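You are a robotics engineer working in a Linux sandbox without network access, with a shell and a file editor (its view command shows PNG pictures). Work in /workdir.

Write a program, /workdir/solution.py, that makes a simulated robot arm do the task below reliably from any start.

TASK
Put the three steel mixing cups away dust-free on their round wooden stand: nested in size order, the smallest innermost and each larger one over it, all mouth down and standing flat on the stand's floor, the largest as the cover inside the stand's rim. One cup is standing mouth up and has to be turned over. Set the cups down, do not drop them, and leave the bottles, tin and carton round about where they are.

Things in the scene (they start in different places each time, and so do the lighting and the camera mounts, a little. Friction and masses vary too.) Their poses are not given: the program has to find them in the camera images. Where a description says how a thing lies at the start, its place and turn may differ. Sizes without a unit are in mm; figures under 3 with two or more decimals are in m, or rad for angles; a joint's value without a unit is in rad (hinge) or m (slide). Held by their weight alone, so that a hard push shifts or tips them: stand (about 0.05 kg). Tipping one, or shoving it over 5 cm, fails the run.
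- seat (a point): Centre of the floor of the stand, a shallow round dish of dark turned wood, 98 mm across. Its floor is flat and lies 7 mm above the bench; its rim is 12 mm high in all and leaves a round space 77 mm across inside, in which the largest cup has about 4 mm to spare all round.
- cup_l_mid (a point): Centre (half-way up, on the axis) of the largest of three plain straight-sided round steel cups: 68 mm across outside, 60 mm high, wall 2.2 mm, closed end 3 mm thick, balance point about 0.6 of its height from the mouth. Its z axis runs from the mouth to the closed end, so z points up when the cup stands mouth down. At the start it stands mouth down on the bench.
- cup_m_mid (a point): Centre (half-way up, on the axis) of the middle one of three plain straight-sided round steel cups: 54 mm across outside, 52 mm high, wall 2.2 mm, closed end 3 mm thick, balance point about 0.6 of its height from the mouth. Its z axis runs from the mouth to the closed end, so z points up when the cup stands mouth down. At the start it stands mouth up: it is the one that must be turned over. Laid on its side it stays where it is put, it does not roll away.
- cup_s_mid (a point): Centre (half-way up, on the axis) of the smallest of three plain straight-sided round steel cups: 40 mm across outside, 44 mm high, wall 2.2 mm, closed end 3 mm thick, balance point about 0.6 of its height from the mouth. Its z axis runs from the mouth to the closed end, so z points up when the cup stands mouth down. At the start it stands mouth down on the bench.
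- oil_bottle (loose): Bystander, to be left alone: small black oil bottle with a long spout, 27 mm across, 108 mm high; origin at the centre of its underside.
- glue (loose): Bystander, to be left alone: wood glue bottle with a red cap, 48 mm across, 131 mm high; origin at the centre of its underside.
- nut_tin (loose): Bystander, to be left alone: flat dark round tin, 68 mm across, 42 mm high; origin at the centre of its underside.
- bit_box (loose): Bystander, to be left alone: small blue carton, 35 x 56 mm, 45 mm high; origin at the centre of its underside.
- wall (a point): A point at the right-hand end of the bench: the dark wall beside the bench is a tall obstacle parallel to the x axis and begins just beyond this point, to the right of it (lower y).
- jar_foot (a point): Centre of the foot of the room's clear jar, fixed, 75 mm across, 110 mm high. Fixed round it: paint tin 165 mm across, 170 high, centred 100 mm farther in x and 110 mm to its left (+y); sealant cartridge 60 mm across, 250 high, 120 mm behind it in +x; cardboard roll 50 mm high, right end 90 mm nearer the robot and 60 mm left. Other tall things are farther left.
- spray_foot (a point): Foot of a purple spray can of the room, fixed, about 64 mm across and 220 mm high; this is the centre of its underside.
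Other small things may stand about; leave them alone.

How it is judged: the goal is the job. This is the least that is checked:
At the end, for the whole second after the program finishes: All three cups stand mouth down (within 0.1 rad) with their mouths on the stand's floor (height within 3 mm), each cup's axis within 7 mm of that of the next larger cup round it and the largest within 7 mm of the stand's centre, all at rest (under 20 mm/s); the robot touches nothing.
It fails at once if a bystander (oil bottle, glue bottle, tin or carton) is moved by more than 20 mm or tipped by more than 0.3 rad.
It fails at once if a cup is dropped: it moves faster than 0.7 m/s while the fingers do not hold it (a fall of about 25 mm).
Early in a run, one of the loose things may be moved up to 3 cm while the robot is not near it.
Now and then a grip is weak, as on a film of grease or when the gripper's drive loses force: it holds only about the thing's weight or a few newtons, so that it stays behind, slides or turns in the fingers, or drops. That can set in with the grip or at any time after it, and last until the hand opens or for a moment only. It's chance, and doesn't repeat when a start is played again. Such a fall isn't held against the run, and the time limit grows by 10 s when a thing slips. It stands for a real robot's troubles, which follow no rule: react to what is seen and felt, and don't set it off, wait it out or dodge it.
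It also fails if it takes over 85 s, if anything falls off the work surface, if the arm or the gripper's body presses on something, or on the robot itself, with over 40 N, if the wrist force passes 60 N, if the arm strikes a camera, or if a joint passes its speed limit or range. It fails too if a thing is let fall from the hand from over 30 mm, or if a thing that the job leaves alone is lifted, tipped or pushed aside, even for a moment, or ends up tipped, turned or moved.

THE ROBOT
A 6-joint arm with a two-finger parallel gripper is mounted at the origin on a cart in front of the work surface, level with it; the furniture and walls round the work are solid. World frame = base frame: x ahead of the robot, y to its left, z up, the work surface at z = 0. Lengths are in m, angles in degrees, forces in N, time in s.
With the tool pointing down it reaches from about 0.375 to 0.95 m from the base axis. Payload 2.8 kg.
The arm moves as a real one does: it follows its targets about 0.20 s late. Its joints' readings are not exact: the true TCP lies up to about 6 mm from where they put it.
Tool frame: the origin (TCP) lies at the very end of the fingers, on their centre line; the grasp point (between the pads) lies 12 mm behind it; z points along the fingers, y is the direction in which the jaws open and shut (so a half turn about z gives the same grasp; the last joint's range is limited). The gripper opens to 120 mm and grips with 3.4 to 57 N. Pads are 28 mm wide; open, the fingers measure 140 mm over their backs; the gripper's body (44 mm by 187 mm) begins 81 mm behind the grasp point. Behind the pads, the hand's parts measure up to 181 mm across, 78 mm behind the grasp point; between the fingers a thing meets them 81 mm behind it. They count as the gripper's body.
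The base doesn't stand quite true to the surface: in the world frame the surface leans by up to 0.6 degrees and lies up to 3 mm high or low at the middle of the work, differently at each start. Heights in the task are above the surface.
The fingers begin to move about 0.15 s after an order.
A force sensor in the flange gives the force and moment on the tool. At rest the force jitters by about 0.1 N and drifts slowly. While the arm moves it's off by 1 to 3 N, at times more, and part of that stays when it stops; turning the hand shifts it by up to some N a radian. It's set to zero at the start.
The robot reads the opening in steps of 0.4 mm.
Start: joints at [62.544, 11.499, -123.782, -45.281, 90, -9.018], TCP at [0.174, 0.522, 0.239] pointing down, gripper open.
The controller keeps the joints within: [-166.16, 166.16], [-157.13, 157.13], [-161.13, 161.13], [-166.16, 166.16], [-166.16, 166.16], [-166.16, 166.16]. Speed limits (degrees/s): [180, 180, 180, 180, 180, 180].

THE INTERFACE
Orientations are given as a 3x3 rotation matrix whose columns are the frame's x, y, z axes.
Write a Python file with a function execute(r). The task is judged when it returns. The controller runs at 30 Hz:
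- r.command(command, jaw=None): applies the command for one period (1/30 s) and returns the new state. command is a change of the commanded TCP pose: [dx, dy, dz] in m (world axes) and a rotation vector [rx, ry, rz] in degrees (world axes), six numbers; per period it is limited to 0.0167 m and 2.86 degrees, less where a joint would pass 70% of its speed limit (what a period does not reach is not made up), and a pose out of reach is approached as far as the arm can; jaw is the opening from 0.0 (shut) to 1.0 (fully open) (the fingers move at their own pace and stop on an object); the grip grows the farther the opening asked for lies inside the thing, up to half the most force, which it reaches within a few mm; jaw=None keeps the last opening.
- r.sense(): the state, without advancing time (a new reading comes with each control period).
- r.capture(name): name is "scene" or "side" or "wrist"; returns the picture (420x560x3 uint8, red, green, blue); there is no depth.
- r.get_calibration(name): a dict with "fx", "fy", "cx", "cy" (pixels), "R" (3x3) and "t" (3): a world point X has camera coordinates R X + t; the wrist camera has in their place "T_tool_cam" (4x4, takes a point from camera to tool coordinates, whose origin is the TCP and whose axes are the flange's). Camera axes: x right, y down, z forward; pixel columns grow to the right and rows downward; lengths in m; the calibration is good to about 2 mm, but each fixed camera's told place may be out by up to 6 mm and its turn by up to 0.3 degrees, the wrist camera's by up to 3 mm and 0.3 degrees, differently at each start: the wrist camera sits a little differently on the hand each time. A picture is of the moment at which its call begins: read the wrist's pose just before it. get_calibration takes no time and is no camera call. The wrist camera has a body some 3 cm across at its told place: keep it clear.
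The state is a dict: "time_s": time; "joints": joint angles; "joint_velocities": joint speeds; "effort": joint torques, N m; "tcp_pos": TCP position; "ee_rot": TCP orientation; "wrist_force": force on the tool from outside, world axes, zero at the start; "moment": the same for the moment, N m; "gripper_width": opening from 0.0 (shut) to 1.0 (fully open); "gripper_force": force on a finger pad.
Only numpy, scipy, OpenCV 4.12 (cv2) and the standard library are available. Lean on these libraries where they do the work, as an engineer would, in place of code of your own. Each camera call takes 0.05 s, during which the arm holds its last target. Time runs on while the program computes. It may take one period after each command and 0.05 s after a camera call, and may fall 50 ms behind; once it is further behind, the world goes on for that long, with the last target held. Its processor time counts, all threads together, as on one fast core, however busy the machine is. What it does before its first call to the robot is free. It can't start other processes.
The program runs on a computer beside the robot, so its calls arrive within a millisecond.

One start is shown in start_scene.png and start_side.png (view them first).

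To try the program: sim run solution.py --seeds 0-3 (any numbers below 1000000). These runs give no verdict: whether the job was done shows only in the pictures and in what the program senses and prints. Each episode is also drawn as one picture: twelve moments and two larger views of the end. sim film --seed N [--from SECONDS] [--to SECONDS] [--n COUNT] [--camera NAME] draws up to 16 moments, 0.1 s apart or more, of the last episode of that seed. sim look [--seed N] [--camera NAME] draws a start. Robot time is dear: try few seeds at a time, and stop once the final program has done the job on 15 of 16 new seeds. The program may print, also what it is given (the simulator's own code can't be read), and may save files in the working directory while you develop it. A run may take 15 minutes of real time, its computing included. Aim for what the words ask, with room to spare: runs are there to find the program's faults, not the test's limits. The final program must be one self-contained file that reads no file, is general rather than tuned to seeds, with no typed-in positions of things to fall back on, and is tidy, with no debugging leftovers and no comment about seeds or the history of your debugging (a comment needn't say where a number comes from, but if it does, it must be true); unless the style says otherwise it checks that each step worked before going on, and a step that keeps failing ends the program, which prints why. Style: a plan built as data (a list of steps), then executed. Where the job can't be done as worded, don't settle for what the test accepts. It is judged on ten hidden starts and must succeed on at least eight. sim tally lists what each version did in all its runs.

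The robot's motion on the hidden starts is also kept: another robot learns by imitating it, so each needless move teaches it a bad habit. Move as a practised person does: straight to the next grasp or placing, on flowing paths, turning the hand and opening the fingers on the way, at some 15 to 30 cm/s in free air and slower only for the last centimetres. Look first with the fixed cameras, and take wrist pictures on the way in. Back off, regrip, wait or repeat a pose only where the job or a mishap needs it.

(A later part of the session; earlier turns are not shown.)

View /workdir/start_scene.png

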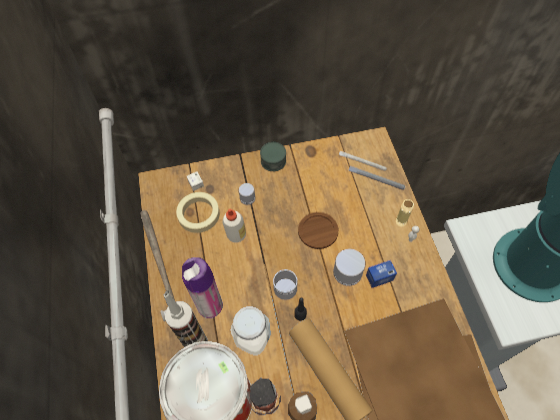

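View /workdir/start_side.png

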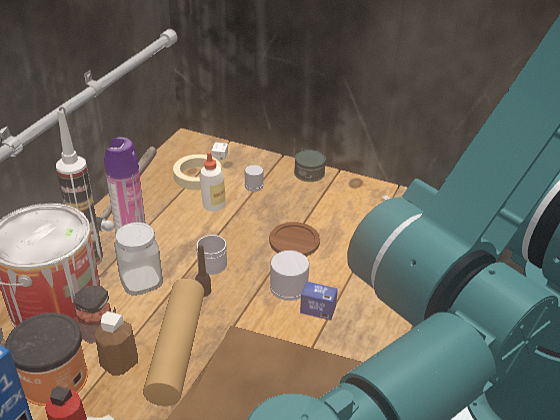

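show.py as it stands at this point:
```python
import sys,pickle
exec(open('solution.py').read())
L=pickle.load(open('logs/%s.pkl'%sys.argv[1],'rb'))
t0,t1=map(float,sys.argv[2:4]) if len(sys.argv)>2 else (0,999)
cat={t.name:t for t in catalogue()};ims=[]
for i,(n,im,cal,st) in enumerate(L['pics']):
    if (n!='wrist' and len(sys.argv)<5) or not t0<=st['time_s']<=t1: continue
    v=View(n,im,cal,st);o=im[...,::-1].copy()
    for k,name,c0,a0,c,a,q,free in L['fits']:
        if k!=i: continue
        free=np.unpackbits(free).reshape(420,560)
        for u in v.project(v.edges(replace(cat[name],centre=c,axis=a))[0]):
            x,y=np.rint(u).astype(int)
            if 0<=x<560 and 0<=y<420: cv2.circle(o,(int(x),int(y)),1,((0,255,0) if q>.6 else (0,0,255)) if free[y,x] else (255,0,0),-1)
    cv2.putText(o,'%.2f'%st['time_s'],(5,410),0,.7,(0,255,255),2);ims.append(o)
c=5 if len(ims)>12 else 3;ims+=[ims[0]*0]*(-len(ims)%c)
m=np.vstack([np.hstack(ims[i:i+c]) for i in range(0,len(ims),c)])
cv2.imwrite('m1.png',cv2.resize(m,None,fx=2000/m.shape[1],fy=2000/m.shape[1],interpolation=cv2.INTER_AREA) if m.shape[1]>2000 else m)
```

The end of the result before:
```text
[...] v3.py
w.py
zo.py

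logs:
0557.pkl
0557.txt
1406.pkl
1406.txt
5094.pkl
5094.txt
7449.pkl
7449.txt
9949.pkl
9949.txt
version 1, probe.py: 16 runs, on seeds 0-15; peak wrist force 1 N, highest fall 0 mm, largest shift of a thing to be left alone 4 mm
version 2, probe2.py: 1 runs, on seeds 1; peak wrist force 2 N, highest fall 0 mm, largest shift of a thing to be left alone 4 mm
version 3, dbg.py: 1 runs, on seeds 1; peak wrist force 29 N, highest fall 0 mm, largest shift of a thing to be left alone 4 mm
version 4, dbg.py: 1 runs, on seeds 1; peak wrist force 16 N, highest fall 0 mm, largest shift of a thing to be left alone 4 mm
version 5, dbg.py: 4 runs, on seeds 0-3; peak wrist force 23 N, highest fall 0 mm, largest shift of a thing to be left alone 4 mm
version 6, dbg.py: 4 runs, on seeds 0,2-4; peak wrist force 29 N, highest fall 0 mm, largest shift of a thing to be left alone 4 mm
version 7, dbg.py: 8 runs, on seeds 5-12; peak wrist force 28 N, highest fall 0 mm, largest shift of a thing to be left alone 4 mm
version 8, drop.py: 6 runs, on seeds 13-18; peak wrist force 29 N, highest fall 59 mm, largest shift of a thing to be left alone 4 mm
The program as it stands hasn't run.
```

```bash
cd /workdir && sed -n '/def outline/,/def edge_offsets/p' src/b_vision.py; cat logs/0557.txt | tail -60
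```

```bash
cd /workdir && grep -v 'fit\|end ' logs/1406.txt; echo; cat ed.py; python3 show.py 0557 14 99
```

```text
    def outline(self, centres, axes, radius, height):
        """World points on the silhouettes of cylinders, shape (cylinders, points, 3)."""
        to_eye = self.eye - centres
        along = dot(to_eye, axes)[:, None]
        sideways = to_eye - along * axes
        front = unit(sideways + 1e-9)
        side = np.cross(axes, front)
        turn = np.r_[np.arange(7.5, 360, 15), [90] * 3, [270] * 3]
        cos, sin = np.cos(np.radians(turn)), np.sin(np.radians(turn))
        facing = np.linalg.norm(sideways, axis=1)[:, None] * cos > radius
        level = np.where(facing, -.5, .5) * np.sign(along)
        level[:, -6:] = [-.25, 0, .25] * 2
        return (centres[:, None] + height * level[..., None] * axes[:, None]
                + radius * (cos[:, None] * front[:, None] + sin[:, None] * side[:, None]))

    def match(self, thing, centres, axes=None):
        """For trial poses: how well the thing's colour fills the silhouette and stops at its
        edge (1 is perfect), and the share of the silhouette that can be seen."""
        axes = np.broadcast_to(thing.axis if axes is None else axes, centres.shape)
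        radius, low, high = thing.marked or (thing.radius, 0, thing.height)
        centres = centres + (low + high - thing.height) / 2 * axes
        middle = self.project(centres)[:, None]
        spokes = self.project(self.outline(centres, axes, radius, high - low)) - middle
        reach = .003 * self.focal[0] / np.linalg.norm(centres - self.eye, axis=1)[:, None, None]
        step = np.maximum(reach, 2) * unit(spokes)
        means = []
        for pixels in (middle + spokes / 2, middle + spokes - step, middle + spokes + step):
            seen = self.sample(self.free, pixels)
            hits = self.sample(self.mask(thing.colour), pixels) * seen
            means.append(hits.sum(1) / np.maximum(seen.sum(1), 6))
        return .3 * means[0] + .7 * means[1] - means[2], seen.mean(1)

    def search(self, thing, reach, step):
        """Best place for the thing within reach of where it is believed to be:
        (centre, score, share seen)."""
        centres = thing.centre + level_grid(reach, step)
        score, seen = self.match(thing, centres)
        score = score * np.minimum(1, seen / .5)
        best = score >= score.max() - .03
        return centres[best].mean(0), score.max(), seen[best].mean()

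    def edges(self, thing):
        """Points on the thing's visible edges, their outward picture normals, and which of
        them are the crease round a cup's end rather than silhouette."""
        axis, to_eye = thing.axis, self.eye - thing.centre
        sideways = to_eye - (to_eye @ axis) * axis
        distance = np.linalg.norm(sideways)
        front = unit(sideways + 1e-9)
        side = np.cross(axis, front)
        turn = np.radians(np.arange(0, 360, 6))[:, None]
        spokes = np.cos(turn) * front + np.sin(turn) * side
        is_cup = thing.colour == "steel"
        radius = thing.radius * (FACETED if is_cup else 1)
        facing = spokes @ sideways > radius
        parts = []
        for end in (-1, 1):
            inset = ROUNDED if is_cup and end == 1 else 0
            hub = thing.centre + end * (thing.height / 2 - inset) * axis
            end_seen = end * (self.eye - hub) @ axis > 0
            crease = facing & end_seen & (is_cup and (end == 1 or axis[2] < -LIT))
            keep = (facing != end_seen) | crease
            parts.append((hub + (radius - inset) * spokes[keep], np.cross(axis, spokes[keep]),
                          spokes[keep], crease[keep]))
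        if distance > 1.2 * radius and is_cup:
            cos = radius / distance
            levels = np.linspace(-.4, .4, 10)[:, None] * thing.height * axis
            for sign in (-1, 1):
                spoke = cos * front + sign * np.sqrt(1 - cos ** 2) * side
                parts.append((thing.centre + radius * spoke + levels, np.tile(axis, (10, 1)),
                              np.tile(spoke, (10, 1)), np.zeros(10, bool)))
        points, tangents, outward, crease = map(np.concatenate, zip(*parts))
        pixels = self.project(points)
        normals = unit(self.project(points + 1e-4 * tangents) - pixels)[:, ::-1] * [1, -1]
        normals *= np.sign(dot(normals, self.project(points + 1e-4 * outward) - pixels))[:, None]
        return points, normals, crease

    def edge_offsets(self, thing, pixels, normals, crease, reach):
3.85 #  fit small cup [ 0.5727 -0.2284  0.0216] d [-0.3  1.5  0.4] da 0.0 sd [0.2 0.2 1.2] q 1.00
4.17 #  fit small cup [ 0.5725 -0.2274  0.0206] d [-0.2  1.  -1. ] da 0.0 sd [0.3 0.2 0.9] q 1.00
5.15 # place the small cup on the stand
5.45 #  fit small cup [ 0.5717 -0.2278  0.0236] d [-0.6 -0.3 -1.2] da 1.1 sd [0.3 0.1 0.5] q 0.96
6.10 #  fit small cup [ 0.5102 -0.1745  0.0629] d [-0.1  0.  -0.1] da 0.0 sd [0.3 0.1 0.5] q 0.95
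6.10 #  fit stand [ 0.4545 -0.0175  0.0056] d [-2.4 -3.1  0.4] da 0.0 sd [3.  2.4 3.8] q 0.06
6.15 #  track scene [] unseen ['middle cup']
6.20 #  track side [] unseen []
6.48 #  fit small cup [ 0.4756 -0.1151  0.0643] d [-0.  -0.  -0.1] da 0.0 sd [0.3 0.1 0.5] q 0.96
6.48 #  fit stand [ 0.4519 -0.0133  0.0062] d [-5.1  1.1  1. ] da 0.0 sd [1.8 1.1 2. ] q 0.10
6.48 #  fit stand [ 0.4361 -0.007   0.0034] d [-0.9 -0.7 -1.8] da 0.0 sd [0.4 0.3 0.6] q 0.87
7.10 #  fit small cup [ 0.4399 -0.0135  0.0557] d [0.1 0.  0.2] da 0.1 sd [0.3 0.1 0.5] q 0.95
7.10 #  fit stand [ 0.4374 -0.0102  0.0035] d [ 1.3 -3.1  0.1] da 0.0 sd [0.3 0.3 1.1] q 0.77
7.10 #  fit stand [ 0.4382 -0.0109  0.007 ] d [-1.9  0.1  3.6] da 0.0 sd [0.2 0.2 1.2] q 0.97
8.55 high -0.0024856028695848555 [ 0.      0.     -0.0025  0.0202  0.0601]
8.78 # pick the middle cup
9.92 #  track scene [] unseen ['middle cup']
9.97 #  track side [] unseen ['middle cup']
10.58 #  fit middle cup [ 0.409  -0.2555  0.0226] d [-4.8 -0.4 -2.6] da 0.0 sd [0.6 1.4 4. ] q 0.18
10.58 #  fit middle cup [ 0.3973 -0.2508  0.0268] d [-0.5  0.2  1.6] da 0.0 sd [0.2 0.4 1.4] q 1.00
11.10 #  fit middle cup [ 0.3974 -0.2499  0.0258] d [ 0.1  1.  -1. ] da 0.0 sd [0.1 0.2 0.5] q 1.00
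11.95 # place the middle cup on the bench
12.25 #  fit middle cup [ 0.3967 -0.251   0.0318] d [-1.1  0.7  0.4] da 0.4 sd [0.1 0.2 0.4] q 1.00
12.97 #  fit middle cup [ 0.3999 -0.2304  0.0665] d [0.  0.  0.3] da 0.1 sd [0.1 0.1 0.4] q 1.00
13.22 #  fit middle cup [ 0.4014 -0.2111  0.0681] d [0.2 0.1 0.5] da 0.6 sd [0.2 0.2 0.5] q 1.00
13.27 #  track scene [] unseen []
13.88 #  fit middle cup [ 0.4011 -0.1735  0.0599] d [-0. -0.  0.] da 0.0 sd [0.4 0.4 0.3] q 0.95
14.67 high 0.003493124369213771 [-0.0005 -0.0003  0.0035  0.0711 -0.1712]
14.90 # pick the middle cup
15.90 #  fit middle cup [ 0.3971 -0.169   0.0269] d [-4.4 -0.6 -3.3] da 0.2 sd [0.2 0.2 0.5] q 0.90
16.22 #  fit middle cup [ 0.3979 -0.1689  0.0271] d [0.8 0.1 0.2] da 0.5 sd [0.2 0.1 0.4] q 0.78
16.22 #  fit middle cup [ 0.3987 -0.1693  0.0272] d [-2.4 -0.4  0.3] da 0.3 sd [0.2 0.1 0.4] q 0.82
16.93 # place the middle cup on the stand
17.23 #  fit middle cup [ 0.3989 -0.171   0.0358] d [-0.8  0.9 -0.1] da 0.6 sd [0.2 0.2 0.4] q 0.88
17.92 #  fit middle cup [ 0.4091 -0.1356  0.1088] d [ 0.  -0.1  0.3] da 0.2 sd [0.2 0.1 0.4] q 0.86
18.20 INJECT drop 2 u 0.52 [ 0.4123 -0.1026  0.1003 59.8799  6.4627]
18.37 place the middle cup on the stand: the grip has gone weak
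18.60 #  fit middle cup [ 0.429  -0.0544  0.0658] d [ 0.5 -1.5 -1. ] da 4.2 sd [1.  1.8 2.2] q 0.14
18.60 #  fit middle cup [ 0.4303 -0.056   0.0613] d [ 1.3 -1.7 -4.6] da 2.9 sd [0.8 1.2 1.4] q 0.20
18.60 #  fit middle cup [ 0.4291 -0.0573  0.0611] d [ 0.7 -4.4 -5.8] da 3.6 sd [1.  1.6 1.5] q 0.24
18.60 #  fit middle cup [ 0.4275 -0.06    0.0589] d [-1.6 -2.7 -2.2] da 14.4 sd [0.6 0.8 1.2] q 0.28
19.38 #  fit middle cup [ 0.4284 -0.0499  0.1123] d [0.8 2.1 1.1] da 5.1 sd [0.6 0.7 0.8] q 0.12
20.50 #  fit stand [ 0.4396 -0.0103  0.0058] d [ 1.4  0.6 -1.2] da 0.0 sd [0.2 0.3 0.7] q 1.00
20.50 #  fit middle cup [ 0.4198 -0.1006  0.0253] d [-1.8 -0.6 -1.9] da 3.0 sd [0.3 0.4 1.5] q 0.99
20.50 #  fit middle cup [ 0.4198 -0.1007  0.0251] d [-0.  -0.  -0.1] da 0.1 sd [0.3 0.4 1.4] q 0.99
20.50 #  end middle cup -1.0 uneven -1.00 dark 0 0
20.50 #  fit middle cup [ 0.4199 -0.1002  0.0253] d [-1.7 -0.2 -1.9] da 3.8 sd [0.3 0.3 1. ] q 0.94
20.50 #  fit middle cup [ 0.4199 -0.1002  0.0253] d [-0. -0. -0.] da 0.0 sd [0.3 0.3 1. ] q 0.94
20.50 #  end middle cup -1.0 uneven -1.00 dark 0 0
20.55 #  track scene [] unseen ['carton']
21.47 #  fit stand [ 0.4394 -0.0109  0.0058] d [-0.1 -0.6  0.1] da 0.0 sd [0.2 0.2 0.6] q 1.00
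21.47 #  fit small cup [ 0.4412 -0.0098  0.0306] d [1.7 0.4 1.4] da 0.4 sd [0.2 0.2 1.3] q 1.00
21.47 #  fit small cup [ 0.4413 -0.0099  0.0308] d [ 0.  -0.   0.2] da 0.1 sd [0.2 0.2 1.2] q 1.00
21.47 #  end small cup 1.0 uneven 0.03 dark 228 1.0
21.47 #  fit small cup [ 0.4411 -0.0099  0.0262] d [ 1.5  0.3 -3. ] da 1.5 sd [0.2 0.2 1.3] q 1.00
21.47 #  fit small cup [ 0.4411 -0.01    0.0257] d [-0.  -0.  -0.5] da 0.2 sd [0.2 0.2 1.2] q 1.00
21.47 #  end small cup 1.0 uneven 0.03 dark 228 1.0
21.52 moved scene [('stand', array([18., -4.,  0.]))] unseen ['carton', 'middle cup']
21.57 #  track side [] unseen ['middle cup']
21.57 Stopped: there is no room to bring the middle cup to the stand
```

```text
0.05 plan piS(45,0) plS(29,0) piM(30,45) plM(15,-45) piM(15,45) plM(-90,-45) piL(-105,0) plL(-135,0) leL(0,0)
0.05 # pick the small cup
3.80 #  track scene [] unseen ['tin', 'middle cup', 'small cup']
3.90 #  track side [] unseen ['small cup']
4.27 #  track scene [] unseen ['tin', 'middle cup', 'small cup']
4.37 #  track side [] unseen ['small cup']
5.72 # place the small cup on the stand
7.23 #  track scene [] unseen ['tin', 'large cup', 'middle cup']
7.28 #  track side [] unseen []
9.20 high -0.0027687695556746425 [-0.0001  0.     -0.0028  0.022   0.0563]
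9.43 # pick the middle cup
10.37 #  track scene [] unseen ['middle cup']
10.42 #  track side [] unseen ['middle cup']
12.27 # place the middle cup on the bench
13.43 INJECT drop 1 u 0.55 [ 0.4247 -0.2774  0.057  23.5207  5.4678]
13.58 #  track scene [] unseen []
13.67 place the middle cup on the bench: the grip has gone weak
14.72 plan piM(15,-45) plM(30,45) piM(30,-45) plM(44,45) piL(30,0) plL(29,0) leL(0,0)
14.72 # pick the middle cup
15.00 #  track scene [] unseen ['tin', 'middle cup']
15.05 #  track side [] unseen []
17.15 # place the middle cup on the bench
18.47 #  track scene [] unseen []
20.30 high -0.001994265739391935 [ 0.0006 -0.0001 -0.002  -0.0457  0.2017]
20.53 # pick the middle cup
22.53 # place the middle cup on the stand
23.55 place the middle cup on the stand: the cup has slid 6 mm and turned 2 degrees
28.12 #  track scene [] unseen []
28.12 plan piM(36,0) plM(15,0) piM(15,-45) plM(44,45) piL(30,0) plL(29,0) leL(0,0)
28.12 # pick the middle cup
28.41 #  track scene [] unseen []
30.27 # place the middle cup on the bench
30.59 #  track scene [] unseen []
32.29 high 0.00045490709559738857 [ 0.0002  0.0002  0.0005 -0.0147  0.0625]
32.52 # pick the middle cup
33.96 # place the middle cup on the stand
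35.61 #  track scene [] unseen []
38.12 high 0.0012451212314503295 [ 0.0005  0.0003  0.0012 -0.0201  0.222 ]
38.36 # pick the large cup
39.26 #  track scene [] unseen []
40.94 # place the large cup on the stand
41.58 #  track scene [] unseen ['tin']
44.36 high 0.0009744875733201097 [0.0007 0.0001 0.001  0.0057 0.1584]
44.59 # leave the large cup
45.39 final [True, True] [0.0017 0.0001 0.0307]

def sub(f,pairs):
    s=open(f).read()
    for a,b in pairs:
        assert s.count(a)>=1,a
        s=s.replace(a,b)
    open(f,'w').write(s)
```

View /workdir/m1.png

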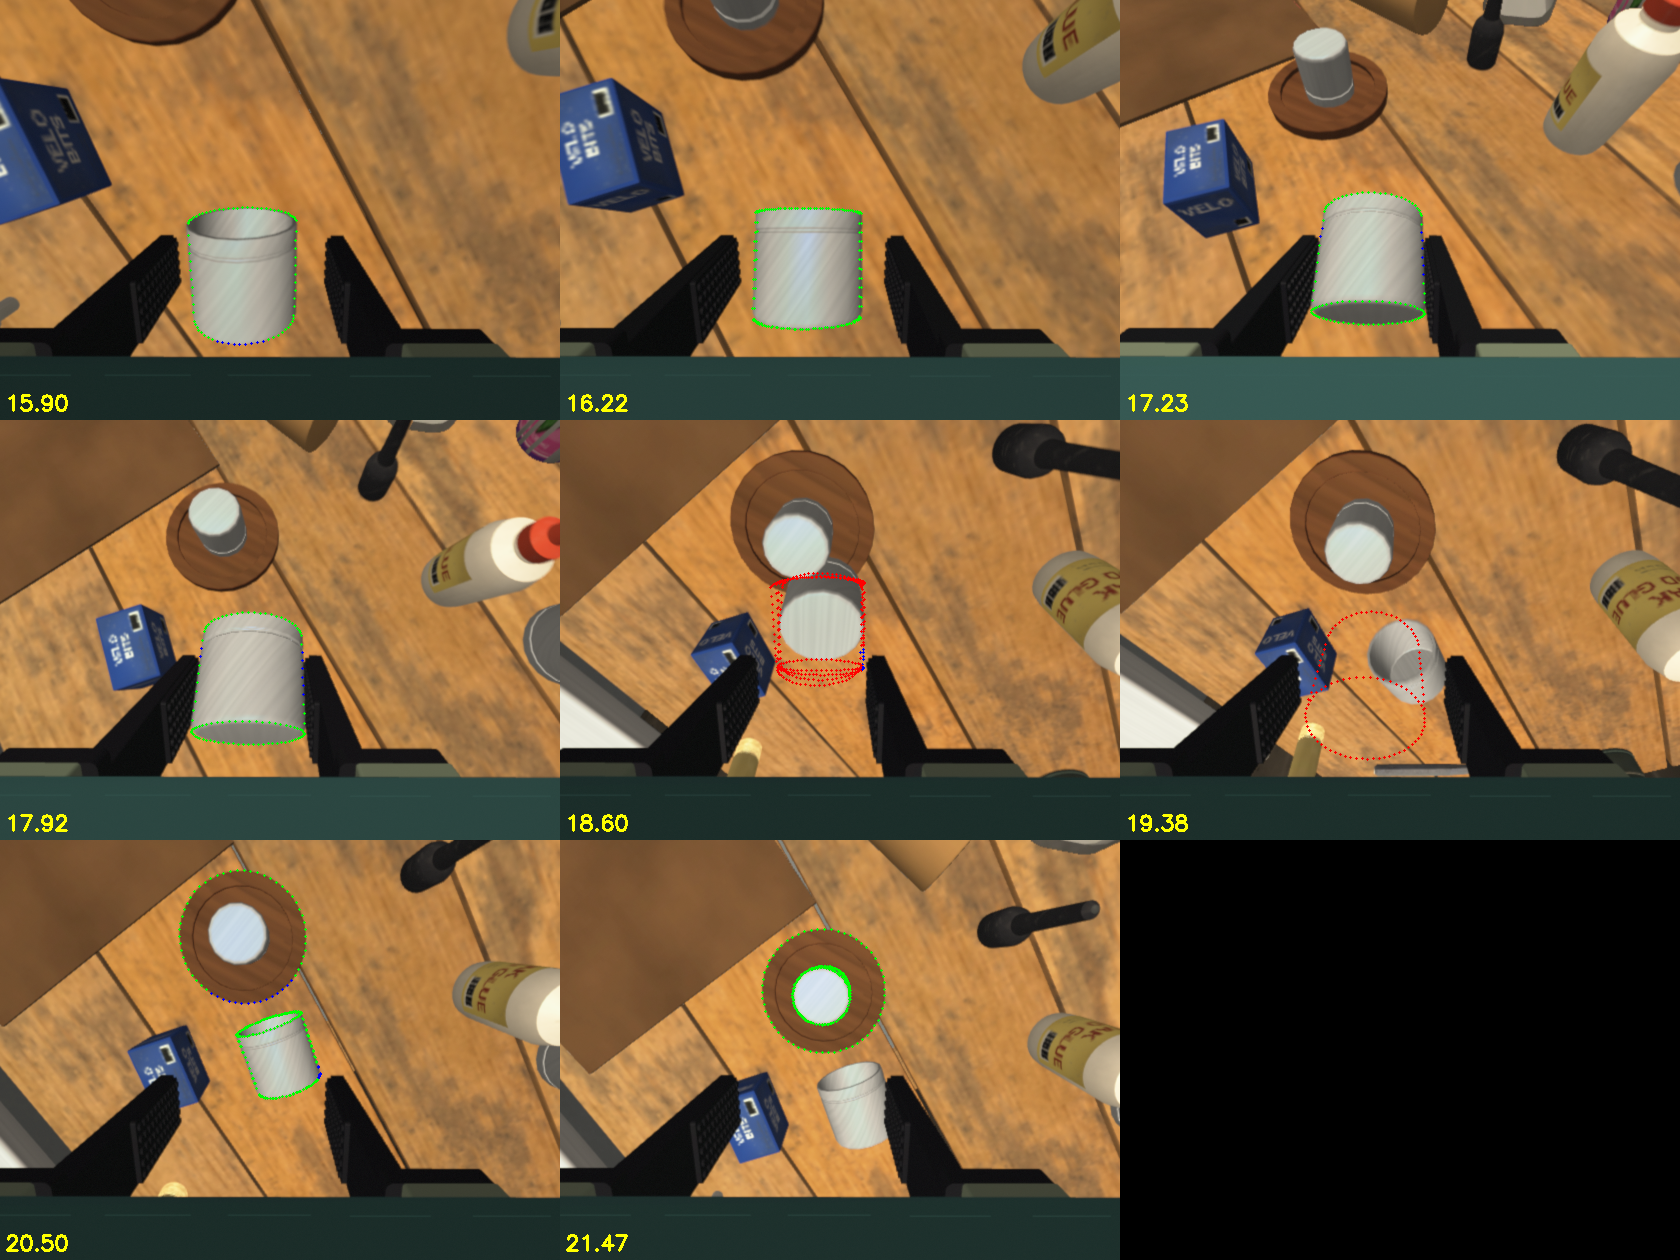

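```bash
cd /workdir && cat > t4.py <<'E'
import pickle
exec(open('solution.py').read())
np.set_printoptions(precision=3,suppress=True,linewidth=200)
L=pickle.load(open('logs/0557.pkl','rb'))
b=Bench(View(*L['pics'][0]),View(*L['pics'][1]))
f=[x for x in L['fits'] if x[1]=='small cup'][0]; b.shift(f[4]-b.things['small cup'].centre)
for n in('stand','small cup','middle cup'):
    f=[x for x in L['fits'] if x[1]==n][-1]; b.things[n].centre,b.things[n].axis=f[4],f[5]
b.nested=[b.cups[0]];cup=b.cups[1]
for t in b.things.values():print(t.name,t.centre,t.axis)
yaws=bearing(cup.axis)+np.array([0,180.])
for y in yaws:
    P=grasp_pose(cup.centre,np.full(9,usable_yaw(y,cup.centre)),TILTS,.007)
    print(y,joint_room(inverse_kinematics(P)),joint_room(inverse_kinematics(raised(P,.08))))
    print(Obstacles(b,[t for t in b.things.values() if t is not cup]).clearance(P,opening_for(cup)))
    for t in b.things.values():
        if t is not cup: print('  ',t.name,Obstacles(b,[t]).clearance(P,opening_for(cup)))
print([ (str(s),s.yaw,s.tilt) for s in make_plan(b,np.array([.42,-.05,.11,60,0]),None)])
E
python3 t4.py
```

```text
spray can [ 0.759 -0.075  0.109] [0. 0. 1.]
glue bottle [ 0.606 -0.149  0.065] [0. 0. 1.]
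carton [ 0.354 -0.07   0.022] [0. 0. 1.]
tin [ 0.549 -0.421  0.02 ] [0. 0. 1.]
stand [ 0.439 -0.011  0.006] [0. 0. 1.]
jar [0.681 0.021 0.054] [0. 0. 1.]
large cup [ 0.659 -0.24   0.029] [0. 0. 1.]
middle cup [ 0.42  -0.1    0.025] [ 0.194  0.981 -0.002]
small cup [ 0.441 -0.01   0.026] [ 0.029  0.007 -1.   ]
oil bottle [ 0.597 -0.038  0.053] [0. 0. 1.]
78.82435776649109 [0.052 0.057 0.048 0.041 0.038 0.04  0.048 0.064 0.052] [0.052 0.047 0.039 0.034 0.033 0.037 0.047 0.063 0.052]
[-0.008 -0.008 -0.008 -0.008 -0.008 -0.008 -0.008 -0.008 -0.008]
   spray can [0.004 0.048 0.048 0.041 0.038 0.04  0.048 0.048 0.029]
   glue bottle [0.004 0.048 0.048 0.041 0.038 0.04  0.048 0.048 0.029]
   carton [-0.008 -0.008 -0.008 -0.008 -0.008 -0.008 -0.008 -0.008 -0.008]
   tin [0.004 0.048 0.048 0.041 0.038 0.04  0.048 0.048 0.029]
   stand [0.004 0.033 0.036 0.038 0.037 0.038 0.039 0.04  0.029]
   jar [0.004 0.048 0.048 0.041 0.038 0.04  0.048 0.048 0.029]
   large cup [0.004 0.048 0.048 0.041 0.038 0.04  0.048 0.048 0.029]
   small cup [0.001 0.022 0.042 0.041 0.038 0.04  0.048 0.048 0.029]
   oil bottle [0.004 0.047 0.048 0.041 0.038 0.04  0.048 0.048 0.029]
258.82435776649106 [0.089 0.064 0.048 0.04  0.038 0.041 0.048 0.057 0.052] [0.089 0.063 0.047 0.037 0.033 0.034 0.039 0.047 0.052]
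[-0.008 -0.008 -0.008 -0.008 -0.008 -0.008 -0.008 -0.008 -0.008]
   spray can [0.004 0.047 0.048 0.04  0.038 0.041 0.048 0.048 0.027]
   glue bottle [0.004 0.047 0.048 0.04  0.038 0.041 0.048 0.048 0.027]
   carton [-0.008 -0.008 -0.008 -0.008 -0.008 -0.008 -0.008 -0.008 -0.008]
   tin [0.004 0.047 0.048 0.04  0.038 0.041 0.048 0.048 0.027]
   stand [0.004 0.04  0.039 0.038 0.037 0.038 0.036 0.033 0.024]
   jar [0.004 0.047 0.048 0.04  0.038 0.041 0.048 0.048 0.027]
   large cup [0.004 0.047 0.048 0.04  0.038 0.041 0.048 0.048 0.027]
   small cup [0.004 0.047 0.048 0.04  0.038 0.041 0.042 0.022 0.001]
   oil bottle [0.004 0.047 0.048 0.04  0.038 0.041 0.048 0.047 0.027]
Traceback (most recent call last):
  File "/workdir/t4.py", line 18, in <module>
    print([ (str(s),s.yaw,s.tilt) for s in make_plan(b,np.array([.42,-.05,.11,60,0]),None)])
                                           ~~~~~~~~~^^^^^^^^^^^^^^^^^^^^^^^^^^^^^^^^^^^^^^
  File "<string>", line 895, in make_plan
GiveUp: there is no room to bring the middle cup to the stand
```

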